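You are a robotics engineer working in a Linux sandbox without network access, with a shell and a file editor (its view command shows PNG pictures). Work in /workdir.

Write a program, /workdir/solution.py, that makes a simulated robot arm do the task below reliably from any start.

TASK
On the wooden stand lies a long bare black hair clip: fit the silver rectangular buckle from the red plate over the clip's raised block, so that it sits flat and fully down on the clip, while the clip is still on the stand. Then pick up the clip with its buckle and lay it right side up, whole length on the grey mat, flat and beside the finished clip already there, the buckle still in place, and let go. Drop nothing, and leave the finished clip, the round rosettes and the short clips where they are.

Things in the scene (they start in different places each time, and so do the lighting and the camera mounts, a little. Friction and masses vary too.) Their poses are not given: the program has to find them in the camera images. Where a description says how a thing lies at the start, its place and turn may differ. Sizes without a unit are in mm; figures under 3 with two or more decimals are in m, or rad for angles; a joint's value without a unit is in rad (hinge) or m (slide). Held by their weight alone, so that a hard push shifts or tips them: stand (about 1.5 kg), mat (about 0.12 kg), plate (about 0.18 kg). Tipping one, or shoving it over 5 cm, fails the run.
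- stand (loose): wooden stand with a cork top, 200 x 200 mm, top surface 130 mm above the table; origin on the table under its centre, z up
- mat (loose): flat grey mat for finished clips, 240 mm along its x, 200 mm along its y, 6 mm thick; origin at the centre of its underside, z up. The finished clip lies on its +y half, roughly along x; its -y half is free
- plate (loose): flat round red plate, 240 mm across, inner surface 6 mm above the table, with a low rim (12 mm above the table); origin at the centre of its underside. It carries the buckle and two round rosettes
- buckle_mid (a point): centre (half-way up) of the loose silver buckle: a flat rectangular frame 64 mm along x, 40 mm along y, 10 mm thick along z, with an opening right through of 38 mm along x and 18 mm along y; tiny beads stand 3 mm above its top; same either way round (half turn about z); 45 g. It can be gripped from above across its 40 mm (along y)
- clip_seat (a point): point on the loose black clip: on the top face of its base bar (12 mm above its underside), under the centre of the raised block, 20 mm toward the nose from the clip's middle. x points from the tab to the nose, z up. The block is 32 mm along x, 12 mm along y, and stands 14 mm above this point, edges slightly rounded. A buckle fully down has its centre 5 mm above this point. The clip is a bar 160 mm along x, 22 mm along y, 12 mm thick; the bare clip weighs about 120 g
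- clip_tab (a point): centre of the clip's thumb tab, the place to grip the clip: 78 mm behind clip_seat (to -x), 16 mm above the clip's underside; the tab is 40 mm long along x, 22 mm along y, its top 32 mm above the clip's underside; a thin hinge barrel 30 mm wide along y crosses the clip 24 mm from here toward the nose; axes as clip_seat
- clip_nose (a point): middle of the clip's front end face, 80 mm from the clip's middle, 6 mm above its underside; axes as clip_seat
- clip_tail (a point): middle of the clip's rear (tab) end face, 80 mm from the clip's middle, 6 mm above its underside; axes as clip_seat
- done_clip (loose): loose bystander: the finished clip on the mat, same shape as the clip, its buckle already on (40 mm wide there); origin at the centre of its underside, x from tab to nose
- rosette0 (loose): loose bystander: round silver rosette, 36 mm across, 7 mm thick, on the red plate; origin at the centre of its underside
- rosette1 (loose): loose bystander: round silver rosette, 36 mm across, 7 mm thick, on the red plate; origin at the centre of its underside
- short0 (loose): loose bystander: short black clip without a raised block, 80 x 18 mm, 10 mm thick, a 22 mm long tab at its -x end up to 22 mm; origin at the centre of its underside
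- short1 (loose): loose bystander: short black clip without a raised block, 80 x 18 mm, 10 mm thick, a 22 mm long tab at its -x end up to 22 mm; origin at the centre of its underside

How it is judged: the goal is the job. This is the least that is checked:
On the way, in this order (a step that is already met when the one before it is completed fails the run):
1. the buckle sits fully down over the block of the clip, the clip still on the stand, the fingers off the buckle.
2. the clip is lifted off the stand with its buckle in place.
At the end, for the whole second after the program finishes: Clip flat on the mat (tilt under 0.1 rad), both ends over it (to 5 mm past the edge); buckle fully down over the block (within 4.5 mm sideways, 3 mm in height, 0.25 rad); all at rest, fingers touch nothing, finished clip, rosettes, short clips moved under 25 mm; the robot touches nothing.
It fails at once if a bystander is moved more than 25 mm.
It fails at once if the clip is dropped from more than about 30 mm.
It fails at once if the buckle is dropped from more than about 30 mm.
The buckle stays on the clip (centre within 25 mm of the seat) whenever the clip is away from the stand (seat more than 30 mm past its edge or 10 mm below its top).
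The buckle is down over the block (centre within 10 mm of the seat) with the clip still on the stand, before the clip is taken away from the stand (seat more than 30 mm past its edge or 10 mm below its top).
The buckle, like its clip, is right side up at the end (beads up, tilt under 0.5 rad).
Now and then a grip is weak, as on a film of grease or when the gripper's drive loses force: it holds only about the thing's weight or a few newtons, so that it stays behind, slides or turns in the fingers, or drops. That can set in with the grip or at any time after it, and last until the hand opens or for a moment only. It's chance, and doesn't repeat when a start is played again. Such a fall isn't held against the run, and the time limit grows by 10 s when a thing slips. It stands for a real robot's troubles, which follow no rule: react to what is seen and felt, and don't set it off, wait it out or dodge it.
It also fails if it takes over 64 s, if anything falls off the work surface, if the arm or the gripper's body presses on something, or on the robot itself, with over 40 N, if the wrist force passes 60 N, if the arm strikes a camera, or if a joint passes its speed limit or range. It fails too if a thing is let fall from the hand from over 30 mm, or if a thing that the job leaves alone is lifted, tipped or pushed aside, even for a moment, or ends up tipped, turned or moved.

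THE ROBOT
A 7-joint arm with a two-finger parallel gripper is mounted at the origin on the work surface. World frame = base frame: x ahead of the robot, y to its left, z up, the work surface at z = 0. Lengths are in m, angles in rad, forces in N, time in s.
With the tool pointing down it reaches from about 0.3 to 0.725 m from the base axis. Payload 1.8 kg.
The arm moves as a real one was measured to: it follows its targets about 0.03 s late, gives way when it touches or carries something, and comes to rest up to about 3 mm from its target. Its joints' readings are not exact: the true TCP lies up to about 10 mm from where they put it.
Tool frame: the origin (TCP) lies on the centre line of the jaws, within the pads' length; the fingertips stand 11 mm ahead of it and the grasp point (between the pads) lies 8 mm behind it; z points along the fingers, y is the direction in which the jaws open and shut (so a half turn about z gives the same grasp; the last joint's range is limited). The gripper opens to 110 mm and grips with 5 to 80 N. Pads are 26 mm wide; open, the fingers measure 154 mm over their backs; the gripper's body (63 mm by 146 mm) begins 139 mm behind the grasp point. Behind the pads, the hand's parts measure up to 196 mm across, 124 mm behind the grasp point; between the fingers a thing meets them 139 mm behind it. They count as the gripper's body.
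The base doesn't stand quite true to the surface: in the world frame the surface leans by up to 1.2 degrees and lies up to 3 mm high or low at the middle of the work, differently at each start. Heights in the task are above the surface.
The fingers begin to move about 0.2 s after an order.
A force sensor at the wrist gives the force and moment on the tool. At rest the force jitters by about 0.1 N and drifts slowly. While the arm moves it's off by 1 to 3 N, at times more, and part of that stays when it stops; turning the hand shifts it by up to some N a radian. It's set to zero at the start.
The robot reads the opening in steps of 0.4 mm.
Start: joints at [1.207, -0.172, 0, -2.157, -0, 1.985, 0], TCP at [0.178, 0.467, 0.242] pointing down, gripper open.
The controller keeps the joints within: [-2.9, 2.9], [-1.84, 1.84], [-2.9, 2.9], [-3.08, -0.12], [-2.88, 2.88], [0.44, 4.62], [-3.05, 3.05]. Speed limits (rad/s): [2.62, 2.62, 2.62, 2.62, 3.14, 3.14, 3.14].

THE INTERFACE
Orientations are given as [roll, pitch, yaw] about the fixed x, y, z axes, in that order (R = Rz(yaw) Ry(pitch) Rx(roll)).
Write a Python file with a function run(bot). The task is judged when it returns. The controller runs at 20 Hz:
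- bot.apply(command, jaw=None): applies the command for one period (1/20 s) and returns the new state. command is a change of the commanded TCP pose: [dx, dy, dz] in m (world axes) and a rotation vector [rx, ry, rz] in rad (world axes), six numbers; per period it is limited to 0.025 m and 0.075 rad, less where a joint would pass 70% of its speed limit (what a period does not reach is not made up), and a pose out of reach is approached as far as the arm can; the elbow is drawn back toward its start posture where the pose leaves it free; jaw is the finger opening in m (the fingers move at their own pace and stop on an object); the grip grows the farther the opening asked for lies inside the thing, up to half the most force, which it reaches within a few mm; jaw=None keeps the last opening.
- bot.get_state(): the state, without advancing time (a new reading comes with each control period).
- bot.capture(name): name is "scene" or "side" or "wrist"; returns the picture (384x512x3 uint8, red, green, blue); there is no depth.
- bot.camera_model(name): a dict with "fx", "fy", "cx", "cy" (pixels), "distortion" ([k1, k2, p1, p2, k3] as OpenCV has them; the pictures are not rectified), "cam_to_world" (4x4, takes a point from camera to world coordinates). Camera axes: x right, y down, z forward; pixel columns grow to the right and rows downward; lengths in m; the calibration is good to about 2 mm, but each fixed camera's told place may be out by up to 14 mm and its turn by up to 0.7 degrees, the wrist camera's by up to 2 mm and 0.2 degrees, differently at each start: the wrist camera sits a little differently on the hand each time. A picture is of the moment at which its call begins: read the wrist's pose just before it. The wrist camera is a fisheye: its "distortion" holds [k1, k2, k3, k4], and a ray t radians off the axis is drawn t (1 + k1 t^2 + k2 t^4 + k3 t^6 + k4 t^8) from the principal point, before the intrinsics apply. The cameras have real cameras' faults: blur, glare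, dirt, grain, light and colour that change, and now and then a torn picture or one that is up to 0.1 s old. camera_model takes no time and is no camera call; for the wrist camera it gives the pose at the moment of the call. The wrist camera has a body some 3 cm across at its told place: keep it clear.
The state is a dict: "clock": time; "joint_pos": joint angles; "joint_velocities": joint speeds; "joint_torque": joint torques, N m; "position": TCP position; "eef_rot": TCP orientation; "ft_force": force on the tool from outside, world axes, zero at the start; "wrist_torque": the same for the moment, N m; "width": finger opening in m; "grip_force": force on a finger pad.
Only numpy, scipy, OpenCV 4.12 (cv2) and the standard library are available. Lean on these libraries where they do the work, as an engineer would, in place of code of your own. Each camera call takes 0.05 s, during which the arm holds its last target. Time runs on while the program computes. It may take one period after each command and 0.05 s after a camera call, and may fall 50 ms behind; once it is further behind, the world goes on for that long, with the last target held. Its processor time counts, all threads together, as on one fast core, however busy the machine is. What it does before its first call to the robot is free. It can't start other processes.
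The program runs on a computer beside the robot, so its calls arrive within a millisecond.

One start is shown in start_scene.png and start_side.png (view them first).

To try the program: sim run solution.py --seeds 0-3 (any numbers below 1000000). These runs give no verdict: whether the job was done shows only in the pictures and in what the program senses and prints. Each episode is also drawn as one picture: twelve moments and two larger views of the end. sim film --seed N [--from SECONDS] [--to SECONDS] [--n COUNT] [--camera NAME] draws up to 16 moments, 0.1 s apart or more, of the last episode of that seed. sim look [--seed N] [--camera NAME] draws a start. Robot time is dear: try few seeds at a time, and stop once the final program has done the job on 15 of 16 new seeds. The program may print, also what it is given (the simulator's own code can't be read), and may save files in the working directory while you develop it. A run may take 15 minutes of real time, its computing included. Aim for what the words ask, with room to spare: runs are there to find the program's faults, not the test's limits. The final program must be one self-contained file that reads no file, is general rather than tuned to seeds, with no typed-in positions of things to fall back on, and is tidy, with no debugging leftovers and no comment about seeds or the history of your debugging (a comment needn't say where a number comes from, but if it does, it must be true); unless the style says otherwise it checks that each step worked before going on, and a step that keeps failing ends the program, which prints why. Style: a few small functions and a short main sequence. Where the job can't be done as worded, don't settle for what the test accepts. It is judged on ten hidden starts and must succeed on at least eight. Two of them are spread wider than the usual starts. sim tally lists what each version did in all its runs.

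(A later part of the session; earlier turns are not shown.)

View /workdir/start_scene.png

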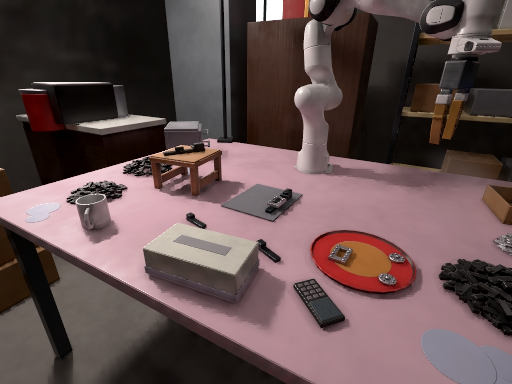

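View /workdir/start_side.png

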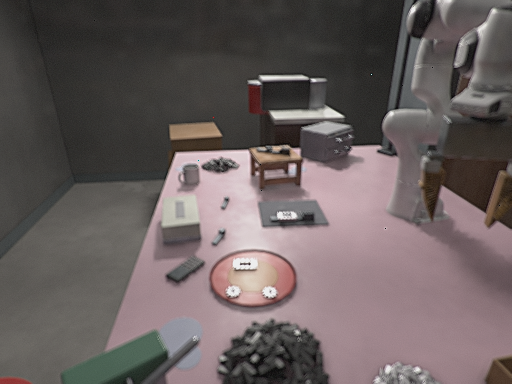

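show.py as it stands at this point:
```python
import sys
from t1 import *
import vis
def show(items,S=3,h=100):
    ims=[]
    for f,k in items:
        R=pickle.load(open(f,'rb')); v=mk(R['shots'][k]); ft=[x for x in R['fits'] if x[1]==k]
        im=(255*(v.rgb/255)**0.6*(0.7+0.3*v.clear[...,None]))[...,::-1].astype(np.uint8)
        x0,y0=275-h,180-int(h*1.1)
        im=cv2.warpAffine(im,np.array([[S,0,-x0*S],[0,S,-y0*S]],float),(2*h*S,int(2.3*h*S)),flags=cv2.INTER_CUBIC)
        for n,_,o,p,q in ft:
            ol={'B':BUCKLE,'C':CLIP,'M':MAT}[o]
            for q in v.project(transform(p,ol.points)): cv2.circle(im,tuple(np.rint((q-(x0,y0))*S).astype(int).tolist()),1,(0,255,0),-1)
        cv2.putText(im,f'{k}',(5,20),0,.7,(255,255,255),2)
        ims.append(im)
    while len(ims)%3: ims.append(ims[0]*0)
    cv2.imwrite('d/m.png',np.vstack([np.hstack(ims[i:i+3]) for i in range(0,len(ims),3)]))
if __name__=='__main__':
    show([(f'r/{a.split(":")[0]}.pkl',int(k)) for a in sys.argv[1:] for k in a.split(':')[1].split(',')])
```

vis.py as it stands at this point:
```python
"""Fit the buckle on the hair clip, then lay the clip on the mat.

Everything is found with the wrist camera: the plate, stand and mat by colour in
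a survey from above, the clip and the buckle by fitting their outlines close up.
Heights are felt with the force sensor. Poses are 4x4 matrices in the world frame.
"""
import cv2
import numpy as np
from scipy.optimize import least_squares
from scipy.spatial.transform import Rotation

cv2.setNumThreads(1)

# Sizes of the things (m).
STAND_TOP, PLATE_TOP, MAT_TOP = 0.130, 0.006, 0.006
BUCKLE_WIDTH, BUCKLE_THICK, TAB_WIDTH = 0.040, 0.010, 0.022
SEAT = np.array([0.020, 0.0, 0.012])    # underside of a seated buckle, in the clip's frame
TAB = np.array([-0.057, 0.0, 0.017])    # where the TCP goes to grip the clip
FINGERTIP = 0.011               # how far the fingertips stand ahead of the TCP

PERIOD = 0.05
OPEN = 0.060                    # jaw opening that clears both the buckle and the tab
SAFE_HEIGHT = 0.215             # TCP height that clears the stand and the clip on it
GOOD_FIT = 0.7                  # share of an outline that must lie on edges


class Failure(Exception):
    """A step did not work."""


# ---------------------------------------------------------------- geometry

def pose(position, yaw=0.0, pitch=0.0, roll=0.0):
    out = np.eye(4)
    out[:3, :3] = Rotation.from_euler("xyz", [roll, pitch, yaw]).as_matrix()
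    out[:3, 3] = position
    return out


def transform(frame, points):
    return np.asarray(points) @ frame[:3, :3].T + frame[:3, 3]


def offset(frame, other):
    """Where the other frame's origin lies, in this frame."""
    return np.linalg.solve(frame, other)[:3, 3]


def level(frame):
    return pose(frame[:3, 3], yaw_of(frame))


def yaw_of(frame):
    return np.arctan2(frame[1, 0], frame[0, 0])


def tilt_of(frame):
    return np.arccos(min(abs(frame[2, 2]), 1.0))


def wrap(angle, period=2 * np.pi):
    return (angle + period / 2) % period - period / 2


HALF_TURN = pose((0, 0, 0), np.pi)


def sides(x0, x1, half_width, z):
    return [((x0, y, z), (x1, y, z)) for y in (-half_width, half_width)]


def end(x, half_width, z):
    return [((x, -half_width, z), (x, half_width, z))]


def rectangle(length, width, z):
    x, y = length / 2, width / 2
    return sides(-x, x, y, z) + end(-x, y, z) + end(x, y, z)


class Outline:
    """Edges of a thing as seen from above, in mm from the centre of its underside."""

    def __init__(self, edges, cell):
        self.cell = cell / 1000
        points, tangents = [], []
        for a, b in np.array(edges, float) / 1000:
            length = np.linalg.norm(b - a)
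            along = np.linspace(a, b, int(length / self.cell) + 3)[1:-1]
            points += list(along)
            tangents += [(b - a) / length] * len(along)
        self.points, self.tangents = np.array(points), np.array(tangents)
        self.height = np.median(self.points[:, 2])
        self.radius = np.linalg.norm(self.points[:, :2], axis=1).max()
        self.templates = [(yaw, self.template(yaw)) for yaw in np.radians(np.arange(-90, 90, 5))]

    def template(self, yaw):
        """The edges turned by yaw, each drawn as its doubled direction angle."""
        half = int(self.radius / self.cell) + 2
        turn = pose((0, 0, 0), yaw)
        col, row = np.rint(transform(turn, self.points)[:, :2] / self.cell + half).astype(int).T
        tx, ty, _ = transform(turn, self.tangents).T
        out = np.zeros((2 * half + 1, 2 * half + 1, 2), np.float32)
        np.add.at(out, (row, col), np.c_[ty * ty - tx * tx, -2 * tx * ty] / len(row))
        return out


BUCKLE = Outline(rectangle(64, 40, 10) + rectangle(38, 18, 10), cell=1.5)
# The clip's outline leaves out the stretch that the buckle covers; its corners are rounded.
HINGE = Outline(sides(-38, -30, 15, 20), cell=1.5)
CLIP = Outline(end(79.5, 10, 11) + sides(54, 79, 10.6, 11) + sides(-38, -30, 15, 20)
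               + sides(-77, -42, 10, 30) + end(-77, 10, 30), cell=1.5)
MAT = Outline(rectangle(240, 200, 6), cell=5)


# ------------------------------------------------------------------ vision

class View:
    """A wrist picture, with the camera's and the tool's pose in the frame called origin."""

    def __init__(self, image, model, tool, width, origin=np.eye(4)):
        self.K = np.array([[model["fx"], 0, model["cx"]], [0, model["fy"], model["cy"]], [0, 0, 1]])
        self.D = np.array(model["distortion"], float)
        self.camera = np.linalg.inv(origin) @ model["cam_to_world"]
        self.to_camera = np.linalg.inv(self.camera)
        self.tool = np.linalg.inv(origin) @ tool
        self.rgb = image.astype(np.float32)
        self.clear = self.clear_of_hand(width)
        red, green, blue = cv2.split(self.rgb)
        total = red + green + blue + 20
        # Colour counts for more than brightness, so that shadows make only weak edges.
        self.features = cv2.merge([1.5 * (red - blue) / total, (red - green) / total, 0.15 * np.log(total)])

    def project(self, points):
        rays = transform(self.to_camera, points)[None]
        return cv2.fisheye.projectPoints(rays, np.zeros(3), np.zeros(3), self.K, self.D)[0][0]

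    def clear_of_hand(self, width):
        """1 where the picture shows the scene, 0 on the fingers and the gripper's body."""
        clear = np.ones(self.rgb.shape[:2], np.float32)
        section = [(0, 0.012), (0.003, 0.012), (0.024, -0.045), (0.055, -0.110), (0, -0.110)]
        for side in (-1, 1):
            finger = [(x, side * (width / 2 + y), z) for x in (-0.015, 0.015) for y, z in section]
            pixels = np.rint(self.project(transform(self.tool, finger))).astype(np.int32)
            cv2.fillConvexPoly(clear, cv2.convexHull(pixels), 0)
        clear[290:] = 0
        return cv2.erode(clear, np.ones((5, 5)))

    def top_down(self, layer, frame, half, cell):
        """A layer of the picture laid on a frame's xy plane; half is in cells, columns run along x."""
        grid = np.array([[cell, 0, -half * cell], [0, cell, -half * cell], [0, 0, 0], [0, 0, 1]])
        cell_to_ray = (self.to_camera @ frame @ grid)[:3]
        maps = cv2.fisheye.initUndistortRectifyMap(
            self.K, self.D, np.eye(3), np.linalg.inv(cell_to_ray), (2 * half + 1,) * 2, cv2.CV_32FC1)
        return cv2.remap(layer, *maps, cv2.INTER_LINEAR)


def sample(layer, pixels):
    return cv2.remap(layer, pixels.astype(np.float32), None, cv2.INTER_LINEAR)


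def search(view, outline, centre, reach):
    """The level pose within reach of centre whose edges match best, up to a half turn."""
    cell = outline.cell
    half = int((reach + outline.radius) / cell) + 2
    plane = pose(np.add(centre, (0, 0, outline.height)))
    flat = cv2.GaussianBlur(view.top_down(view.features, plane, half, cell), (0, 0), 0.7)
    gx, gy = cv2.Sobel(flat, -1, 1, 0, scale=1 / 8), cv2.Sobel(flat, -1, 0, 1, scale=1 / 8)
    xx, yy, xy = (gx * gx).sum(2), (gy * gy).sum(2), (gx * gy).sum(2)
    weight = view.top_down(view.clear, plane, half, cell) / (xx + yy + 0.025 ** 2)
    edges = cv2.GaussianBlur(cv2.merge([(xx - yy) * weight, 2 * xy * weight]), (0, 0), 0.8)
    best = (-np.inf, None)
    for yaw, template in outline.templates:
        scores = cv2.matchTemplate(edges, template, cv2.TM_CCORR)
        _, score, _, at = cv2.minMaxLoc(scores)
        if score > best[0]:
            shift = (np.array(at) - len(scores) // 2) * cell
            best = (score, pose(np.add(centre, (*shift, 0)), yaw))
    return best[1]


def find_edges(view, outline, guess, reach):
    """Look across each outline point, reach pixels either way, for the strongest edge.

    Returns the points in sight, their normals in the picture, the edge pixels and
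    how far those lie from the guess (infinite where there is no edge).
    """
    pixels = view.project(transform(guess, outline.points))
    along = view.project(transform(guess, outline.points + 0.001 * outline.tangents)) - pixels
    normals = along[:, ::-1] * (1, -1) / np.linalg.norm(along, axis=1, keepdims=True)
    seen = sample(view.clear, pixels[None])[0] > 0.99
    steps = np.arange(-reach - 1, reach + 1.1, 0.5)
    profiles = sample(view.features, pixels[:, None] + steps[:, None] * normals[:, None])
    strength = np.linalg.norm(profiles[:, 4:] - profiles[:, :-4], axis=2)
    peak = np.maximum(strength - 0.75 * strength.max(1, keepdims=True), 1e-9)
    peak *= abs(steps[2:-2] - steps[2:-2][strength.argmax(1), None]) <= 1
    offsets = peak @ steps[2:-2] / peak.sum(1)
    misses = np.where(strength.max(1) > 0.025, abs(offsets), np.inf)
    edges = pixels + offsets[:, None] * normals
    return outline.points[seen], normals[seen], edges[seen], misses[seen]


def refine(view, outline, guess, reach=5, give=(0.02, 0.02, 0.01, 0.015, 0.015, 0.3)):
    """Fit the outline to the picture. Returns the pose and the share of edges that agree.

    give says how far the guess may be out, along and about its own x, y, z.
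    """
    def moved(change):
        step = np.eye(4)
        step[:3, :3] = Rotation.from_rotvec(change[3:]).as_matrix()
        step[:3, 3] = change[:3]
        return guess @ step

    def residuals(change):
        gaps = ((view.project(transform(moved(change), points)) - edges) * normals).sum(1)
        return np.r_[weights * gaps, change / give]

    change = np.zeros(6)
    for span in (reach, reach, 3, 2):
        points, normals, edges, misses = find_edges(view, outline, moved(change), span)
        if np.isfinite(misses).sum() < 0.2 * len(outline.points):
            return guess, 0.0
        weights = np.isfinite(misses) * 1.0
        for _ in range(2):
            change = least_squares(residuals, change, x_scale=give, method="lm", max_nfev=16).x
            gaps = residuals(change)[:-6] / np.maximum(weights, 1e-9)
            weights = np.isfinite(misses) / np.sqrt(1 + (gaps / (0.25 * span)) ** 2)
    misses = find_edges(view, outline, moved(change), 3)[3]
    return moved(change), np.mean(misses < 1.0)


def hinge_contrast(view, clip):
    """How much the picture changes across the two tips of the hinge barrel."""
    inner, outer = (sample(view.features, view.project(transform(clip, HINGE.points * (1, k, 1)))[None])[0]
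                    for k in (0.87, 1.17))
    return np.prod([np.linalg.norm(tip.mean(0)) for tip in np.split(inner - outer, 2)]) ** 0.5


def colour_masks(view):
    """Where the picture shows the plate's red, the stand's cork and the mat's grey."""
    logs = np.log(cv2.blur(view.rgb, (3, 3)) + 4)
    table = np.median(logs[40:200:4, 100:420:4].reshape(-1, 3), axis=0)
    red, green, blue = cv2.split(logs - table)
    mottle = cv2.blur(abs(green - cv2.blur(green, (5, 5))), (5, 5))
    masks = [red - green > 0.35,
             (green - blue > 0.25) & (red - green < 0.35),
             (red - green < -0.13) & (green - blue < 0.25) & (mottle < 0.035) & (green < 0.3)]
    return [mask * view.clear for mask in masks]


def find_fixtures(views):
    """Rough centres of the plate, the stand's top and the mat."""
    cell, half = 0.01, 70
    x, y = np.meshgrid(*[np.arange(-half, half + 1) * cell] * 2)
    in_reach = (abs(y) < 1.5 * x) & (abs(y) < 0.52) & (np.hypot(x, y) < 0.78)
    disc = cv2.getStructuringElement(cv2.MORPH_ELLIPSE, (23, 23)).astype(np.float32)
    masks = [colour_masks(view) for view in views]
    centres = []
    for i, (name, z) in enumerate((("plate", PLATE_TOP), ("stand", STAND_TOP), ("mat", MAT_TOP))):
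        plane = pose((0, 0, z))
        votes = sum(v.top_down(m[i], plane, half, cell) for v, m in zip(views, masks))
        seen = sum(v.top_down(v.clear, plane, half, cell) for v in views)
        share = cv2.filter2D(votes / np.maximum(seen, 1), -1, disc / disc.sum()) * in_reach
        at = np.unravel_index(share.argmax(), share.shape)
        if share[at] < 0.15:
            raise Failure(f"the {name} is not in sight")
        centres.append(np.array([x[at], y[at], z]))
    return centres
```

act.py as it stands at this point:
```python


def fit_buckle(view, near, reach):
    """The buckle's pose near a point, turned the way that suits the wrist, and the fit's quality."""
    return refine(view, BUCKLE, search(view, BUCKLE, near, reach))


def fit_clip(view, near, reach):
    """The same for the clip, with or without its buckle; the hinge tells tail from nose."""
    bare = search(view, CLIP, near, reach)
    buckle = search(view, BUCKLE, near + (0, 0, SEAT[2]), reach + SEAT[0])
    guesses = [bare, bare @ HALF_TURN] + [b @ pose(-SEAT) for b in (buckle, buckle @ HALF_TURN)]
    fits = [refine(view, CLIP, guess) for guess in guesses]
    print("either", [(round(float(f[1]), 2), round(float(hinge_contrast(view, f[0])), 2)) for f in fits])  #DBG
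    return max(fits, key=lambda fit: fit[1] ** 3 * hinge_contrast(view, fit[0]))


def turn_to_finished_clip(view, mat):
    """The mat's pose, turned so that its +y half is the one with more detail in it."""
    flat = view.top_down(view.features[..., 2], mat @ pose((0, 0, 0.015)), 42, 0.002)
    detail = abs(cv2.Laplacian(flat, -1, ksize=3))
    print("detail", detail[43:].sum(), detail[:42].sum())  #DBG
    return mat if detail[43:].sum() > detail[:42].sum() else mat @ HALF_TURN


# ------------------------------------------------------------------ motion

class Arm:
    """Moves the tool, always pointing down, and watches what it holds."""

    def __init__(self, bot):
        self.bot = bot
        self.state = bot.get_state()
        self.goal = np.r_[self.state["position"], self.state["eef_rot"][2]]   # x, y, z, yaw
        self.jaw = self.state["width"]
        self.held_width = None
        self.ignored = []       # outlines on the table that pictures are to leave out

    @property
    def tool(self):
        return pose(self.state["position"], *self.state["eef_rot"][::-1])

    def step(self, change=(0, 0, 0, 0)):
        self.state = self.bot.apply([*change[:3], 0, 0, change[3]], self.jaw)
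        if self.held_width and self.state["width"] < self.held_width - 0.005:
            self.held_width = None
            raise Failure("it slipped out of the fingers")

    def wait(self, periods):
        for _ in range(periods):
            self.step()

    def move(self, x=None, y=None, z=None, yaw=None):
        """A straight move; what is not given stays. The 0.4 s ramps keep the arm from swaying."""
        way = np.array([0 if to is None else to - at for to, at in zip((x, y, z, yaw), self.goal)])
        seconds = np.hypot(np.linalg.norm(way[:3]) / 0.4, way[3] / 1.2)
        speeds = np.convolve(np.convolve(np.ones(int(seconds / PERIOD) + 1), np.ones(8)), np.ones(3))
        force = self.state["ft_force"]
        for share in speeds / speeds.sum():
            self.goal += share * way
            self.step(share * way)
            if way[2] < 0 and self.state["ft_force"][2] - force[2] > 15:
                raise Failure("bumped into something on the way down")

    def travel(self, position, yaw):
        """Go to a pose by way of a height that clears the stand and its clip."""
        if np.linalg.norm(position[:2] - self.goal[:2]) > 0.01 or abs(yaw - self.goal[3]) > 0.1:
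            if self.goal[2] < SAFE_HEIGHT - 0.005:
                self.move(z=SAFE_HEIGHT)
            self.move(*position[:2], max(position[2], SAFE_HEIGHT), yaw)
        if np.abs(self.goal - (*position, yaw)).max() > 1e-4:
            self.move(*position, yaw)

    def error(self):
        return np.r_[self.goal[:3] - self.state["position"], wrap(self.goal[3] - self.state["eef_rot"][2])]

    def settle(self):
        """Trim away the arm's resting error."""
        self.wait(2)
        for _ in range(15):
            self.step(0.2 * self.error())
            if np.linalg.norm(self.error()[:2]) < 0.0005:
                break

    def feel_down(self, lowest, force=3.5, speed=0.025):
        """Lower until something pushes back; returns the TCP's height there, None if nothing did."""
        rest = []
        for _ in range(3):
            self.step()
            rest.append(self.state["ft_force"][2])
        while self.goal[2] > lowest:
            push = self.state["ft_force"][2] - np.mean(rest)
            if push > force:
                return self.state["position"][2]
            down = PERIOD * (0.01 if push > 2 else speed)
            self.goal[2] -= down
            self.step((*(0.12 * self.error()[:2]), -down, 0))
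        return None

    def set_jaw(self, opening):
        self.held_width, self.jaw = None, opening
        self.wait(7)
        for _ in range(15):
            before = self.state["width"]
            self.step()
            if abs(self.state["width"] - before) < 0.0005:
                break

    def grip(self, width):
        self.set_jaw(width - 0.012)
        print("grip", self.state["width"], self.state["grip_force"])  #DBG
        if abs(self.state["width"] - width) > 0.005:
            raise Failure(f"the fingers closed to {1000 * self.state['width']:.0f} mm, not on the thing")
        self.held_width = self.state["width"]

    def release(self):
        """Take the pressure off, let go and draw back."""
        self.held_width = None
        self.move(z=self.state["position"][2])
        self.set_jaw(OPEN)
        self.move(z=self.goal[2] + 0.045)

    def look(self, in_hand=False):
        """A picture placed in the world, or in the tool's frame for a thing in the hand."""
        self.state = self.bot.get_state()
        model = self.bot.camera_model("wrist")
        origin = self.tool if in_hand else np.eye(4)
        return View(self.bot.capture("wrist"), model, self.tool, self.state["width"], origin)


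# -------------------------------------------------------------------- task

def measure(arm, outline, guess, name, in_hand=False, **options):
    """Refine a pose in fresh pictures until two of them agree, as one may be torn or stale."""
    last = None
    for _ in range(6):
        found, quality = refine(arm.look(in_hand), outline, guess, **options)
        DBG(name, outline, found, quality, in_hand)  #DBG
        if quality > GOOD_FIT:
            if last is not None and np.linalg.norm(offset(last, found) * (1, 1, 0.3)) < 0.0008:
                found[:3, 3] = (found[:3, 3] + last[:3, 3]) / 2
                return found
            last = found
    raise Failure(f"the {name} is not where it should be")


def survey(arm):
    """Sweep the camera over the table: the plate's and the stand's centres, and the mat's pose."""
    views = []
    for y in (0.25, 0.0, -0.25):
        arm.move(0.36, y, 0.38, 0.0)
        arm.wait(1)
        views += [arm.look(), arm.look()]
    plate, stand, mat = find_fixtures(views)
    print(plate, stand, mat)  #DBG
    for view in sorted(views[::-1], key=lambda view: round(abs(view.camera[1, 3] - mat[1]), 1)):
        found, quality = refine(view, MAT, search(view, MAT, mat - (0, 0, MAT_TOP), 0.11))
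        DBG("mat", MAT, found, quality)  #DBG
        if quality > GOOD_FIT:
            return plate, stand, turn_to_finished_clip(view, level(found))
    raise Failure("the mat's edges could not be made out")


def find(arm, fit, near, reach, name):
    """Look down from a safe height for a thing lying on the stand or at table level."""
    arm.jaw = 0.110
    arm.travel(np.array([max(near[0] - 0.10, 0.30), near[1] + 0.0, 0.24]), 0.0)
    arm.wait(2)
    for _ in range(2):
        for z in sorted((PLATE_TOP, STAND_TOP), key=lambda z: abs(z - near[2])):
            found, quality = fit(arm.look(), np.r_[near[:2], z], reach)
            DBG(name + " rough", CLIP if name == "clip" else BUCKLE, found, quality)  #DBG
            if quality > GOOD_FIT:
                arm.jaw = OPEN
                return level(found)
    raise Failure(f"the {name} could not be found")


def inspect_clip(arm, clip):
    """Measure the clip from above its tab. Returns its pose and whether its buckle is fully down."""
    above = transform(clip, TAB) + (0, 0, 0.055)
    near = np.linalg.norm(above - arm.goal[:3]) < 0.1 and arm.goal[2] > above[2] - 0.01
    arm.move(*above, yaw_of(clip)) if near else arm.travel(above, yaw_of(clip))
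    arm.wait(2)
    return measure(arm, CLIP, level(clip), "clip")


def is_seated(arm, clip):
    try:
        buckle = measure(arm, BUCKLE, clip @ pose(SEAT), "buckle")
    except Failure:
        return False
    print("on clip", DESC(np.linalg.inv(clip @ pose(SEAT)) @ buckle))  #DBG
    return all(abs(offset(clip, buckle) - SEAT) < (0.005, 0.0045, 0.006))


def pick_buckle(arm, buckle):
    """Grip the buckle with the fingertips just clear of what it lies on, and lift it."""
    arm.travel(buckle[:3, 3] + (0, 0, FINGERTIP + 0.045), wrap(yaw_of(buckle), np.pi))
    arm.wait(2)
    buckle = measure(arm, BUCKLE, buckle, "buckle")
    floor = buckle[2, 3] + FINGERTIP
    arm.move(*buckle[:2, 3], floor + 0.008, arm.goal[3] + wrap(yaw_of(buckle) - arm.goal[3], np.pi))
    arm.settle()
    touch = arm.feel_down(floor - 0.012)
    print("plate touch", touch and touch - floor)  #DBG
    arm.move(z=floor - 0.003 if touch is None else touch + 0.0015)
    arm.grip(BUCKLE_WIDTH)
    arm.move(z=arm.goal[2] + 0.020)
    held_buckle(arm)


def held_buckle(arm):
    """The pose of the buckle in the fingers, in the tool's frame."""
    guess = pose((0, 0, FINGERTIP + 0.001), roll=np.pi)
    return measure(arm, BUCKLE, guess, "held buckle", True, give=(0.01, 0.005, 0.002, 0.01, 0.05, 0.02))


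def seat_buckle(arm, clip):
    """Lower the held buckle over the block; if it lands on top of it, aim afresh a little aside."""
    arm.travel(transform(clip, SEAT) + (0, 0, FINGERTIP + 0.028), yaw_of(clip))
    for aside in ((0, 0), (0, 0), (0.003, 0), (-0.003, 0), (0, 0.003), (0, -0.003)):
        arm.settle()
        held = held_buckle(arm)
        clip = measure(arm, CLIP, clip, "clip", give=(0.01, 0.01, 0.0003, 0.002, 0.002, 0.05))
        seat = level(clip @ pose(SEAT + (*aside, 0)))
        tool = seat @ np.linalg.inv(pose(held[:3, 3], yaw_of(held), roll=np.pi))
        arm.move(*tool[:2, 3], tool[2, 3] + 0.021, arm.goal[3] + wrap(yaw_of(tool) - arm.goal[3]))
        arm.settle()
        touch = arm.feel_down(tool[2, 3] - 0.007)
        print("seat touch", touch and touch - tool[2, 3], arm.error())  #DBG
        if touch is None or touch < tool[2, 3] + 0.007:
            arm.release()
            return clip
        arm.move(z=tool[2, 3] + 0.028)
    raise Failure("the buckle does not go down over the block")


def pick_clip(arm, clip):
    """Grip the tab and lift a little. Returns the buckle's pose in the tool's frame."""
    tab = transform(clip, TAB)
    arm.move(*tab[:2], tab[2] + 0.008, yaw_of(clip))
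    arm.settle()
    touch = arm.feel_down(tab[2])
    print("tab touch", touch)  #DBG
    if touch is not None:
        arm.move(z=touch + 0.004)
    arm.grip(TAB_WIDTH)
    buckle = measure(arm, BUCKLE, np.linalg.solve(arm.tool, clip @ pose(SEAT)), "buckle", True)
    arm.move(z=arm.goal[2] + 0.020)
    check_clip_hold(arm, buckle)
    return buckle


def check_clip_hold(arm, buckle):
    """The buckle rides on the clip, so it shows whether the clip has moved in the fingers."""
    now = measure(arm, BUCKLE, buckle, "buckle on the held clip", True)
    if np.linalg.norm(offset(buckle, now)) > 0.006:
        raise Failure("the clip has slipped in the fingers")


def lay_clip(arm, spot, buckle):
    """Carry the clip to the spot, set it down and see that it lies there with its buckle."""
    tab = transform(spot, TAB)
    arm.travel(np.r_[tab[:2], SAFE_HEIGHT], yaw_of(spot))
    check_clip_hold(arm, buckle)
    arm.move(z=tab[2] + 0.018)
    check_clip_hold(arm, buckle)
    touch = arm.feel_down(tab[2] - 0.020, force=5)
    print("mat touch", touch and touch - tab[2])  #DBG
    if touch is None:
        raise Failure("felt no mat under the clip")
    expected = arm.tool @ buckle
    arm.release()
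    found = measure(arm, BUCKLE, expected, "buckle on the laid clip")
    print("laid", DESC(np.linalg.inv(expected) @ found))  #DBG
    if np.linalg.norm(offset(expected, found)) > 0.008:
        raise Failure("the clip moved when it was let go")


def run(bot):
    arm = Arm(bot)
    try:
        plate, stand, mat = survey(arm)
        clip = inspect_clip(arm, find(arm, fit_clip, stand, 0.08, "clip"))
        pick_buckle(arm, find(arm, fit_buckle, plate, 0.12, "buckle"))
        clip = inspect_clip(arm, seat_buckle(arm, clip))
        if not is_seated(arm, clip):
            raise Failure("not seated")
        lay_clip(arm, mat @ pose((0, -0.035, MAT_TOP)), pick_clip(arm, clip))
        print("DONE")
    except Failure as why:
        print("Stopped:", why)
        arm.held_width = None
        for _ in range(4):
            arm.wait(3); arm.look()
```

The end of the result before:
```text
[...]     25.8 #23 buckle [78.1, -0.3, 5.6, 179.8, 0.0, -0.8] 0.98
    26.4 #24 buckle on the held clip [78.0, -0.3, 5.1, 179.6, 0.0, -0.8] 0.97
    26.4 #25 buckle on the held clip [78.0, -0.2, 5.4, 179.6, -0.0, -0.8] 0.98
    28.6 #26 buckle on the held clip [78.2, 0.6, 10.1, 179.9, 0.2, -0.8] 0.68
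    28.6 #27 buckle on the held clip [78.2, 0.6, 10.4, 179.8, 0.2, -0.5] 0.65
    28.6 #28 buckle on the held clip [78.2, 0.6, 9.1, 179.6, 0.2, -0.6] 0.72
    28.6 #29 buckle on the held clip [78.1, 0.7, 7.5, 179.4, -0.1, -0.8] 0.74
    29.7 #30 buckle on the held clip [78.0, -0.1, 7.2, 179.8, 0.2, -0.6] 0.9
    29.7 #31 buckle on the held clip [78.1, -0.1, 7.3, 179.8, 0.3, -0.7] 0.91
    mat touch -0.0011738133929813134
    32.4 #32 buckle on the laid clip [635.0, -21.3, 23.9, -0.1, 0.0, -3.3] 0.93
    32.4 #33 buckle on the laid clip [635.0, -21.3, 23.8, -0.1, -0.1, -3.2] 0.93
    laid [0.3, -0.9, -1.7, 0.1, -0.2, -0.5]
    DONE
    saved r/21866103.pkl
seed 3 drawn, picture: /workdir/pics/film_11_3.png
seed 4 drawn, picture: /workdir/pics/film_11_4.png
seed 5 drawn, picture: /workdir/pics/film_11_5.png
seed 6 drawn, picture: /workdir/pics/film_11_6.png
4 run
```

```bash
cd /workdir; python3 show.py 21864156:23,27,15 21866103:8,15,26 21864866:19,21,26
```

View /workdir/d/m.png

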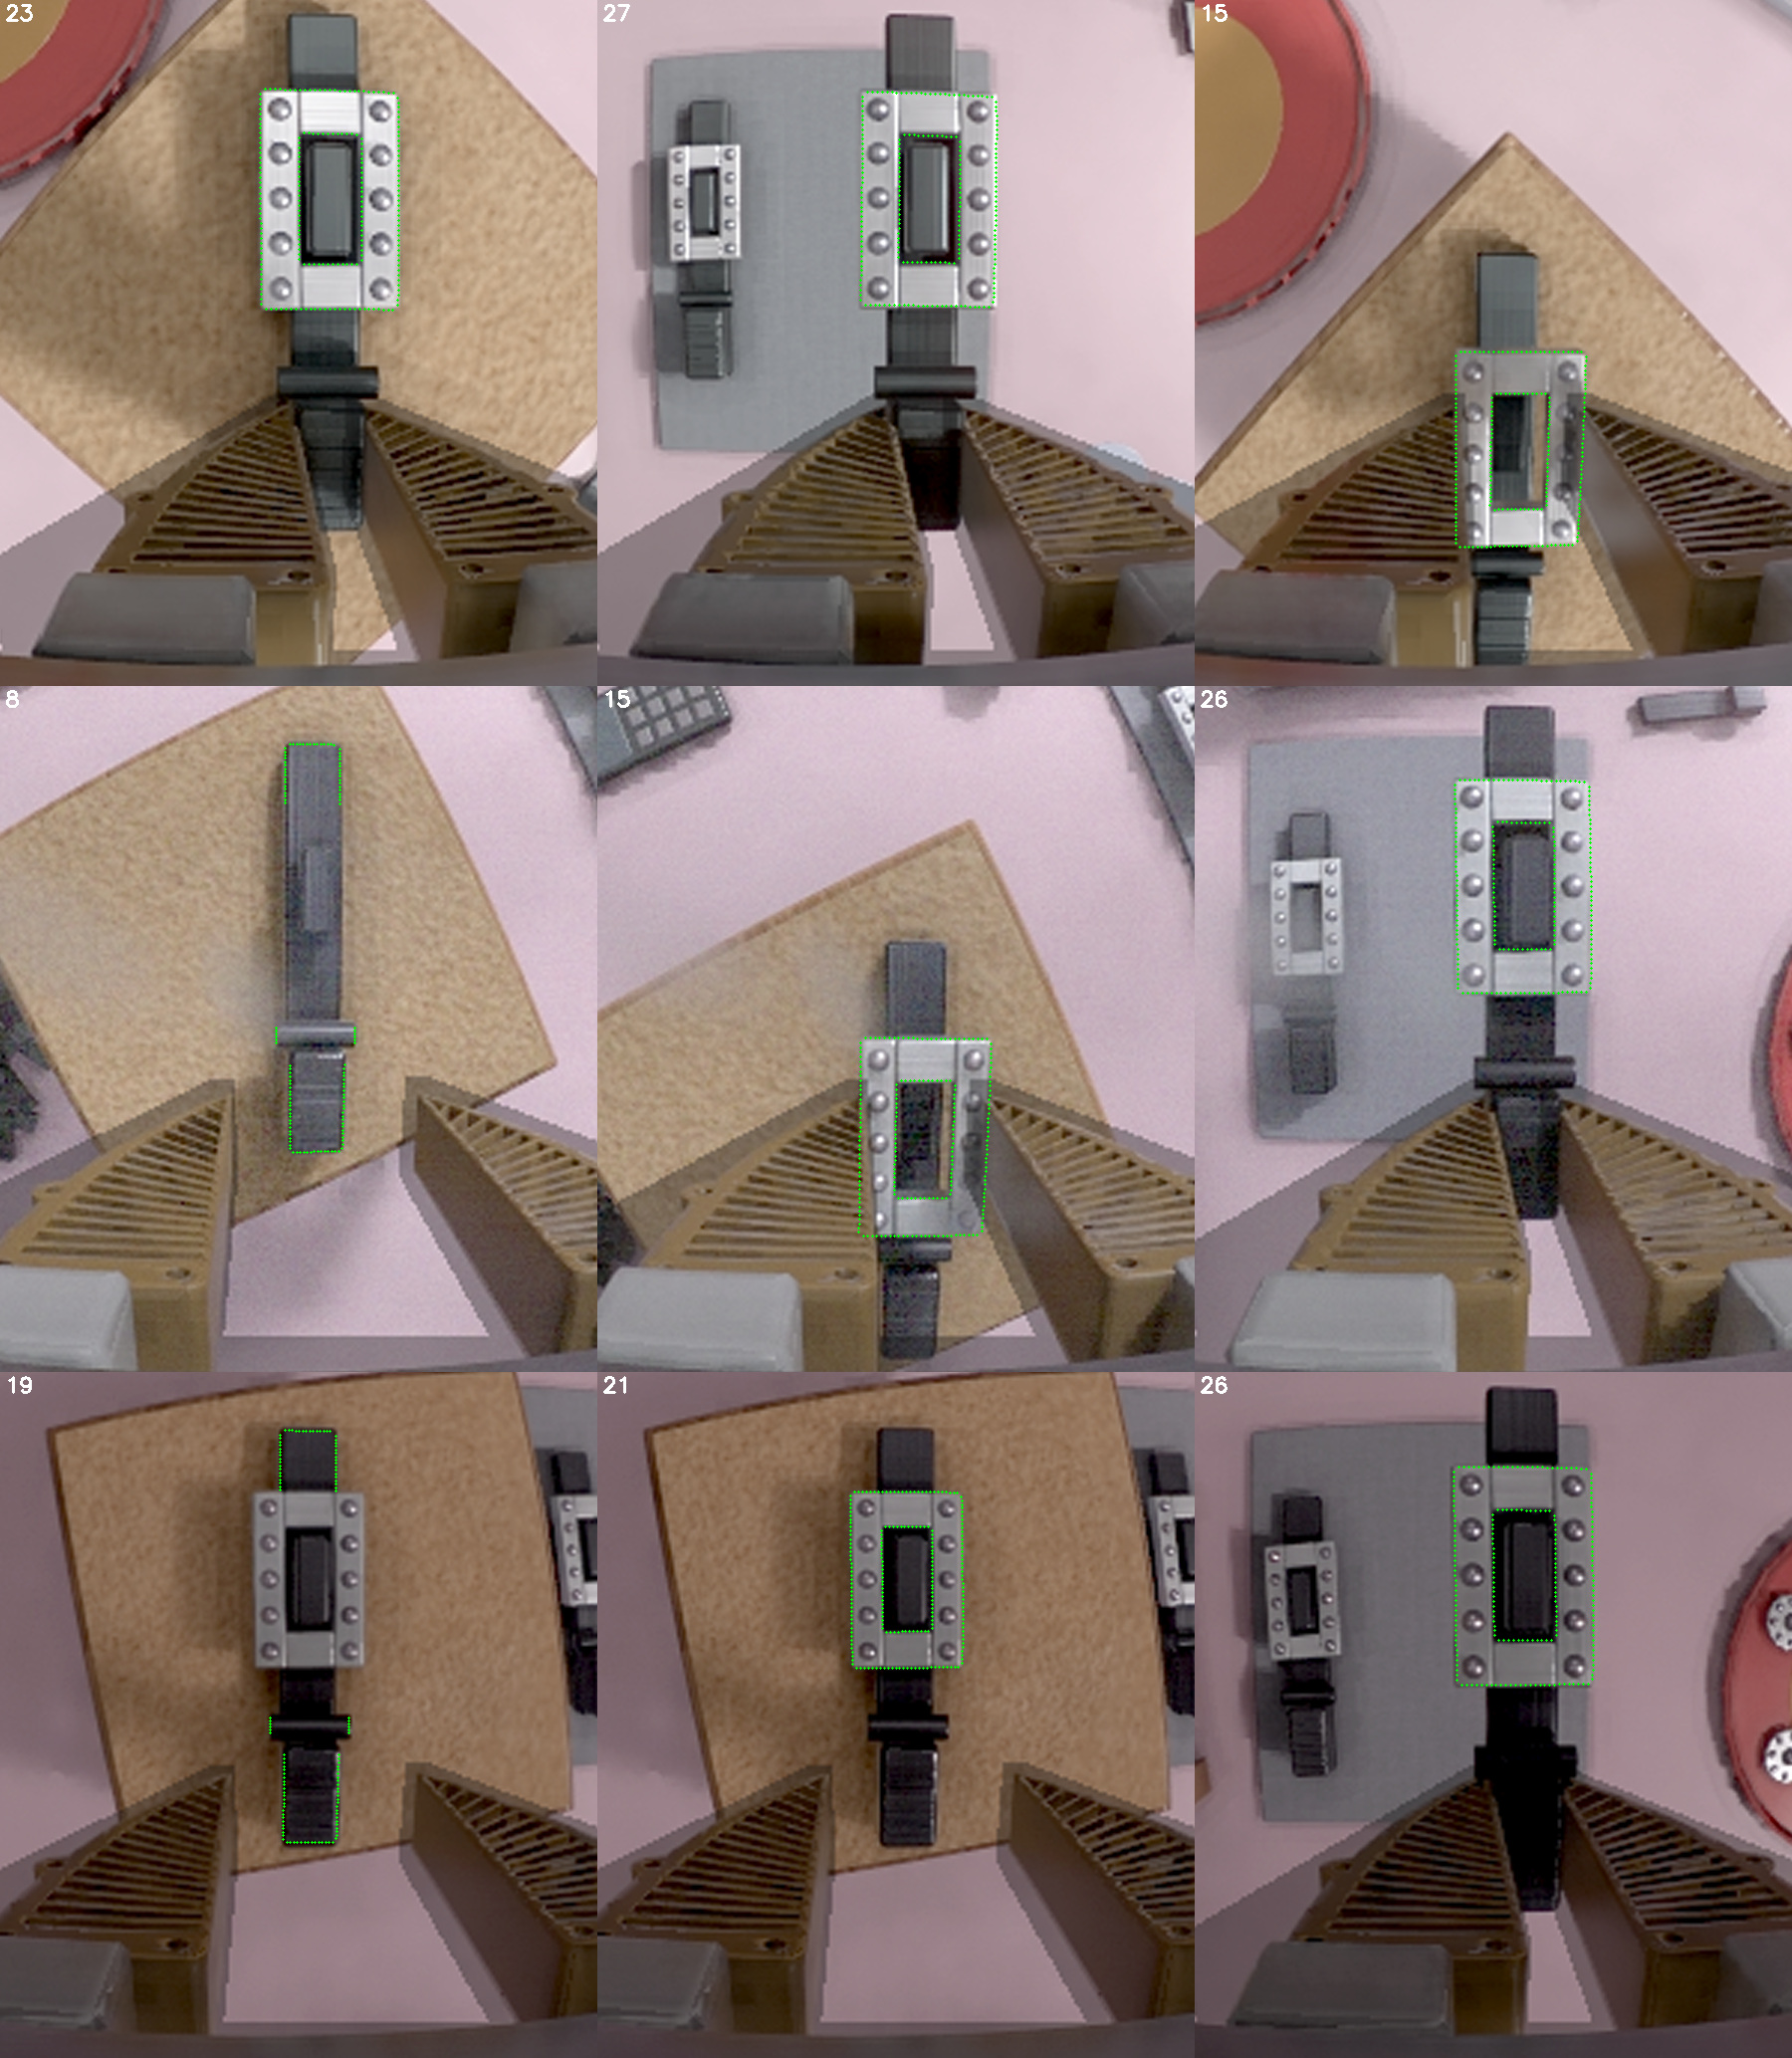

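```bash
cd /workdir; python3 - <<'E'
s=open('vis.py').read()
s=s.replace('''    def top_down(self, layer''','''    def leave_out(self, corners):
        """Treat what lies within these corners as hidden."""
        pixels = np.rint(self.project(corners)).astype(np.int32)
        cv2.fillConvexPoly(self.clear, cv2.convexHull(pixels), 0)

    def top_down(self, layer''')
a=s.index("    def clear_of_hand"); b=s.index("    def leave_out")
s=s[:a]+'''    def leave_out_hand(self, width):
        self.clear[290:] = 0        # the gripper's body
        section = [(-0.001, 0.013), (0.005, 0.013), (0.026, -0.045), (0.057, -0.110), (-0.001, -0.110)]
        for side in (-1, 1):
            finger = [(x, side * (width / 2 + y), z) for x in (-0.016, 0.016) for y, z in section]
            self.leave_out(transform(self.tool, finger))

'''+s[b:]
s=s.replace("        self.clear = self.clear_of_hand(width)\n","        self.clear = np.ones(image.shape[:2], np.float32)\n        self.leave_out_hand(width)\n")
s=s.replace("np.mean(misses < 1.0)","np.sum(misses < 1.0) / max(len(misses), 0.5 * len(outline.points))")
s=s.replace("GOOD_FIT = 0.7                  # share of an outline that must lie on edges","GOOD_FIT, FAIR_FIT = 0.7, 0.5   # share of an outline on edges: to find a thing, to keep track of it\nTRIES = 3")
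open('vis.py','w').write(s)

s=open('act.py').read()
s=s.replace("        self.ignored = []       # outlines on the table that pictures are to leave out\n","")
s=s.replace('''        way = np.array([0 if to is None else to - at for to, at in zip((x, y, z, yaw), self.goal)])
''','''        target = np.array([at if to is None else to for to, at in zip((x, y, z, yaw), self.goal)])
        bearing = np.arctan2(target[1], target[0])
        target[3] = bearing + wrap(target[3] - bearing)     # keeps the last joint in its range
        way = target - self.goal
        if abs(way).max() < 1e-5:
            return
''')
a=s.index("    def travel"); b=s.index("    def error")
s=s[:a]+'''    def travel(self, position, yaw):
        """Go to a pose; unless it is close by, by way of a height that clears the stand and its clip."""
        if np.linalg.norm(position - self.goal[:3]) > 0.1 or abs(wrap(yaw - self.goal[3])) > 0.3:
            self.move(z=max(self.goal[2], SAFE_HEIGHT))
            self.move(*position[:2], max(position[2], SAFE_HEIGHT), yaw)
        self.move(*position, yaw)

'''+s[b:]
a=s.index("# -------------------------------------------------------------------- task")
s=s[:a]+'''# -------------------------------------------------------------------- task

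def measure(arm, outline, guess, name, in_hand=False, **options):
    """Refine a pose in fresh pictures until two of them agree, as one may be torn or stale."""
    fits = []
    for _ in range(6):
        found, quality = refine(arm.look(in_hand), outline, guess, **options)
        DBG(name, outline, found, quality, in_hand)  #DBG
        if quality > FAIR_FIT:
            for earlier in fits:
                if np.linalg.norm(offset(earlier, found) * (1, 1, 0.3)) < 0.0008:
                    found[:3, 3] = (found[:3, 3] + earlier[:3, 3]) / 2
                    return found
            fits.append(found)
    raise Failure(f"the {name} is not where it should be")


def survey(arm):
    """Sweep the camera over the table: the plate's and the stand's centres, and the mat's pose."""
    views = []
    for y in (0.25, 0.0, -0.25):
        arm.move(0.36, y, 0.38, 0.0)
        arm.wait(1)
        views += [arm.look(), arm.look()]
    plate, stand, mat = find_fixtures(views)
    print(plate, stand, mat)  #DBG
    for view in sorted(views[::-1], key=lambda view: round(abs(view.camera[1, 3] - mat[1]), 1)):
        found, quality = refine(view, MAT, search(view, MAT, mat - (0, 0, MAT_TOP), 0.11))
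        DBG("mat", MAT, found, quality)  #DBG
        if quality > GOOD_FIT:
            return plate, stand, turn_to_finished_clip(view, level(found))
    raise Failure("the mat's edges could not be made out")


def find(arm, fit, name, near, mat):
    """Look for a thing on the stand or at table level: first around a point, then more widely."""
    finished_clip = transform(mat, [(x, y, 0.02) for x in (-0.11, 0.11) for y in (0.035, 0.1)])
    for height, reach in ((0.24, 0.11), (0.36, 0.30)):
        arm.jaw = WIDE_OPEN
        arm.travel(np.array([max(near[0] - 0.04 - reach / 2, 0.31), near[1], height]), 0.0)
        arm.wait(2)
        for z in sorted((PLATE_TOP, STAND_TOP), key=lambda z: abs(z - near[2])) * 2:
            view = arm.look()
            view.leave_out(finished_clip)
            found, quality = fit(view, np.r_[near[:2], z], reach)
            DBG(name + " rough", CLIP if name == "clip" else BUCKLE, found, quality)  #DBG
            if quality > GOOD_FIT:
                arm.jaw = OPEN
                return level(found)
    raise Failure(f"the {name} could not be found")


def inspect_clip(arm, clip):
    """Measure the clip from just above its tab."""
    arm.travel(transform(clip, TAB) + (0, 0, 0.055), yaw_of(clip))
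    arm.wait(2)
    return measure(arm, CLIP, level(clip), "clip")


def is_seated(arm, clip):
    """Whether the buckle is seen down around the block."""
    try:
        buckle = measure(arm, BUCKLE, clip @ pose(SEAT), "buckle")
    except Failure:
        return False
    print("on clip", DESC(np.linalg.inv(clip @ pose(SEAT)) @ buckle))  #DBG
    return all(abs(offset(clip, buckle) - SEAT) < (0.0045, 0.004, 0.009))


def pick_buckle(arm, buckle):
    """Grip the buckle with the fingertips just clear of what it lies on, and lift it."""
    arm.travel(buckle[:3, 3] + (0, 0, FINGERTIP + 0.045), yaw_of(buckle))
    arm.wait(2)
    buckle = measure(arm, BUCKLE, buckle, "buckle")
    floor = buckle[2, 3] + FINGERTIP
    arm.move(*buckle[:2, 3], floor + 0.009, yaw_of(buckle))
    arm.settle()
    touch = arm.feel_down(floor - 0.012)
    print("plate touch", touch and touch - floor)  #DBG
    arm.move(z=floor - 0.003 if touch is None else touch + 0.0015)
    arm.grip(BUCKLE_WIDTH)
    arm.move(z=arm.goal[2] + 0.020)
    held_buckle(arm)


def held_buckle(arm):
    """The pose of the buckle in the fingers, in the tool's frame."""
    guess = pose((0, 0, FINGERTIP + 0.001), roll=np.pi)
    return measure(arm, BUCKLE, guess, "held buckle", True, give=(0.01, 0.005, 0.002, 0.01, 0.03, 0.02))


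def lower_buckle(arm, clip):
    """Lower the held buckle over the block and let go; if it lands on top, aim afresh a little aside."""
    arm.travel(transform(clip, SEAT) + (0, 0, FINGERTIP + 0.028), yaw_of(clip))
    for aside in ((0, 0), (0, 0), (0.003, 0), (-0.003, 0), (0, 0.003), (0, -0.003)):
        arm.settle()
        held = held_buckle(arm)
        clip = measure(arm, CLIP, clip, "clip", give=(0.01, 0.01, 0.0003, 0.002, 0.002, 0.05))
        seat = level(clip @ pose(SEAT + (*aside, 0)))
        tool = seat @ np.linalg.inv(pose(held[:3, 3], yaw_of(held), roll=np.pi))
        seated = tool[2, 3]
        arm.move(*tool[:2, 3], seated + 0.021, yaw_of(tool))
        arm.settle()
        touch = arm.feel_down(seated - 0.007)
        print("seat touch", touch and touch - seated, arm.error())  #DBG
        if touch is None or touch < seated + 0.007:
            arm.release()
            return
        arm.move(z=seated + 0.028)
    raise Failure("the buckle does not go down over the block")


def pick_clip(arm, clip):
    """Grip the tab and lift a little. Returns the buckle's pose in the tool's frame."""
    tab = transform(clip, TAB)
    arm.move(*tab[:2], tab[2] + 0.008, yaw_of(clip))
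    arm.settle()
    touch = arm.feel_down(tab[2])
    print("tab touch", touch)  #DBG
    if touch is not None:
        arm.move(z=touch + 0.004)
    arm.grip(TAB_WIDTH)
    buckle = measure(arm, BUCKLE, np.linalg.solve(arm.tool, clip @ pose(SEAT)), "buckle", True)
    arm.move(z=arm.goal[2] + 0.020)
    check_clip_hold(arm, buckle, 0.006)
    return buckle


def check_clip_hold(arm, buckle, limit):
    """The buckle rides on the clip, so it shows whether the clip has sagged in the fingers."""
    now = measure(arm, BUCKLE, buckle, "buckle on the held clip", True)
    if np.linalg.norm(offset(buckle, now)) > limit:
        raise Failure("the clip has slipped in the fingers")


def lay_clip(arm, spot, buckle):
    """Carry the clip to the spot, set it down and see that it lies there with its buckle."""
    tab = transform(spot, TAB)
    arm.travel(np.r_[tab[:2], SAFE_HEIGHT], yaw_of(spot))
    check_clip_hold(arm, buckle, 0.014)
    arm.move(z=tab[2] + 0.018)
    check_clip_hold(arm, buckle, 0.012)
    touch = arm.feel_down(tab[2] - 0.020, force=6)
    print("mat touch", touch and touch - tab[2])  #DBG
    if touch is None:
        raise Failure("felt no mat under the clip")
    expected = arm.tool @ buckle
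    arm.release()
    found = measure(arm, BUCKLE, expected, "buckle on the laid clip")
    print("laid", DESC(np.linalg.inv(expected) @ found))  #DBG
    if np.linalg.norm(offset(expected, found) * (1, 1, 0.5)) > 0.006:
        raise Failure("the clip moved when it was let go")


def recover(arm, why):
    """After a mishap, put down whatever is still held. Returns where the hand was."""
    print(f"{arm.state['clock']:.1f} s: {why}")
    here = arm.goal[:3].copy()
    for _ in range(3): arm.look()  #DBG
    try:
        if arm.held_width:
            arm.feel_down(0.0, force=8, speed=0.05)
    except Failure:
        pass
    arm.release()
    return here


def put_buckle_on_clip(arm, clip, near, mat):
    """Fetch the buckle from near a point and seat it. Returns the clip's pose as last seen."""
    for _ in range(TRIES):
        buckle = find(arm, fit_buckle, "buckle", near, mat)
        try:
            pick_buckle(arm, buckle)
            lower_buckle(arm, clip)
            clip = inspect_clip(arm, clip)
            if is_seated(arm, clip):
                return clip
            raise Failure("the buckle is not seen down over the block")
        except Failure as why:
            near = recover(arm, why)
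    raise Failure("the buckle could not be fitted")


def put_clip_on_mat(arm, clip, mat):
    for _ in range(TRIES):
        try:
            return lay_clip(arm, mat @ pose(FREE_SPOT), pick_clip(arm, clip))
        except Failure as why:
            near = recover(arm, why)
        clip = inspect_clip(arm, find(arm, fit_clip, "clip", near, mat))
        if not is_seated(arm, clip):
            clip = put_buckle_on_clip(arm, clip, clip[:3, 3], mat)
    raise Failure("the clip could not be laid on the mat")


def run(bot):
    arm = Arm(bot)
    try:
        plate, stand, mat = survey(arm)
        clip = inspect_clip(arm, find(arm, fit_clip, "clip", stand, mat))
        clip = put_buckle_on_clip(arm, clip, plate, mat)
        put_clip_on_mat(arm, clip, mat)
        print("Done: the clip lies on the mat with its buckle on.")
    except Failure as why:
        print(f"Stopped: {why}.")
'''
s=s.replace('''    """The buckle's pose near a point, turned the way that suits the wrist, and the fit's quality."""''','''    """The buckle's pose near a point, and the quality of the fit."""''')
open('act.py','w').write(s)
s=open('vis.py').read()
s=s.replace("OPEN = 0.060                    # jaw opening that clears both the buckle and the tab\n","OPEN, WIDE_OPEN = 0.060, 0.110   # jaw openings: to take hold, to see past the fingers\n")
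s=s.replace("FINGERTIP = 0.011 ","FREE_SPOT = (0.0, -0.035, MAT_TOP)      # where the clip goes, in the mat's frame\nFINGERTIP = 0.011 ")
open('vis.py','w').write(s)
E
cat > brief.sh <<'E'
grep -E "^seed.*(ran|fail|:) |peaks|Stopped|Done|saved| s: |touch|on clip|laid \[|Error|error|line |INJ" "$@" | grep -v "drawn" | cut -c1-170
E
cat vis.py act.py rec.py > dev.py; sim run dev.py --seeds 10-17 > o1.txt; bash brief.sh o1.txt
```

```text
seed 10: ran (46.22 s, 0.67 s of it while the program computed)
  peaks (forces smoothed over 0.04 s; joint_speed as a share of its limit): {'wrist_N': 7.9, 'joint_speed': 0.46}
    plate touch -0.0013089531220591283
    seat touch -0.002406235338680146 [-0.0001 -0.0002 -0.0028  0.0005]
    on clip [0.4, 0.8, 1.5, 0.1, 0.0, 0.9]
    tab touch None
    28.4 s: the clip has slipped in the fingers
    on clip [0.1, 0.7, 1.7, 0.0, -0.0, 1.2]
    tab touch None
    mat touch -0.002101354771452353
    laid [0.1, -1.0, -0.9, 0.1, -0.0, 0.0]
    Done: the clip lies on the mat with its buckle on.
    saved r/21996601.pkl
seed 11: ran (39.84 s, 0.69 s of it while the program computed)
  peaks (forces smoothed over 0.04 s; joint_speed as a share of its limit): {'wrist_N': 6.61, 'joint_speed': 0.38}
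    plate touch -0.0009490966260627884
    seat touch -0.001885943596077494 [-0.0005  0.0001 -0.0026  0.0003]
    on clip [1.1, -0.3, 1.6, -0.2, -0.1, -0.4]
    tab touch None
    24.9 s: the clip has slipped in the fingers
    on clip [1.0, 0.1, 1.0, -0.1, -0.1, -1.1]
    tab touch None
    mat touch -0.001032160619086061
    laid [1.1, -0.9, 1.0, -0.1, -0.2, -0.1]
    Done: the clip lies on the mat with its buckle on.
    saved r/21992674.pkl
seed 12: ran (34.1 s, 0.4 s of it while the program computed)
  peaks (forces smoothed over 0.04 s; joint_speed as a share of its limit): {'wrist_N': 5.91, 'joint_speed': 0.32}
    plate touch -0.00498741753605322
    seat touch -0.0005302249081131638 [-0.0004 -0.0003 -0.0035  0.0001]
    on clip [0.9, 1.0, 2.5, -0.0, -0.1, 0.7]
    tab touch None
    mat touch 8.406035519643168e-05
    laid [0.4, -0.5, -1.2, 0.2, -0.2, -0.1]
    Done: the clip lies on the mat with its buckle on.
    saved r/21983490.pkl
seed 13: ran (34.63 s, 0.38 s of it while the program computed)
  peaks (forces smoothed over 0.04 s; joint_speed as a share of its limit): {'wrist_N': 5.14, 'joint_speed': 0.36}
    plate touch -0.0015779669828940093
    seat touch None [-0.0002  0.0001 -0.0029 -0.    ]
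    on clip [0.4, 0.2, 1.1, -0.1, -0.0, 0.1]
    tab touch None
    mat touch -0.0026851094716712105
    laid [0.2, -1.0, -2.6, 0.1, 0.0, -0.0]
    Done: the clip lies on the mat with its buckle on.
    saved r/21986093.pkl
seed 14: ran (32.72 s, 0.42 s of it while the program computed)
  peaks (forces smoothed over 0.04 s; joint_speed as a share of its limit): {'wrist_N': 6.2, 'joint_speed': 0.36}
    plate touch -0.001454441935993582
    seat touch 0.0027593009679530156 [-0.0003  0.0002 -0.0018 -0.0003]
    on clip [-0.8, -1.1, 2.0, -0.0, 0.0, 0.5]
    tab touch None
    mat touch -0.004261594866681449
    laid [0.8, -1.0, 0.6, 0.0, -0.1, -0.4]
    Done: the clip lies on the mat with its buckle on.
    saved r/22012994.pkl
seed 15: ran (31.92 s, 0.38 s of it while the program computed)
  peaks (forces smoothed over 0.04 s; joint_speed as a share of its limit): {'wrist_N': 5.36, 'joint_speed': 0.34}
    plate touch -0.004035901835702686
    seat touch -0.001868632245271784 [-0.0001 -0.0001 -0.0021  0.0009]
    on clip [0.5, -0.2, -0.8, 0.0, -0.1, 0.5]
    tab touch None
    mat touch 0.00036511939108963
    laid [0.9, -0.5, -1.2, 0.1, -0.2, -0.1]
    Done: the clip lies on the mat with its buckle on.
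    saved r/22013411.pkl
seed 16: ran (33.77 s, 0.42 s of it while the program computed)
  peaks (forces smoothed over 0.04 s; joint_speed as a share of its limit): {'wrist_N': 6.53, 'joint_speed': 0.32}
    plate touch -0.00364352633041665
    seat touch -0.0030237737688358912 [-0.0004 -0.0003 -0.0035  0.0024]
    on clip [1.1, 0.5, 1.5, 0.1, 0.0, -0.6]
    tab touch None
    mat touch -0.002183539679810144
    laid [-0.1, -1.0, -2.1, 0.1, 0.0, -0.1]
    Done: the clip lies on the mat with its buckle on.
    saved r/22020560.pkl
seed 17: ran (32.02 s, 0.42 s of it while the program computed)
  peaks (forces smoothed over 0.04 s; joint_speed as a share of its limit): {'wrist_N': 4.57, 'joint_speed': 0.43}
    plate touch -0.0034569341150436275
    seat touch None [ 0.0001 -0.     -0.0015 -0.0013]
    on clip [-2.3, 0.2, -4.3, 0.0, -0.0, 0.2]
    tab touch None
    mat touch 0.008312727971882528
    laid [0.9, -0.9, 0.3, 0.2, -0.1, 0.0]
    Done: the clip lies on the mat with its buckle on.
    saved r/22022736.pkl
```

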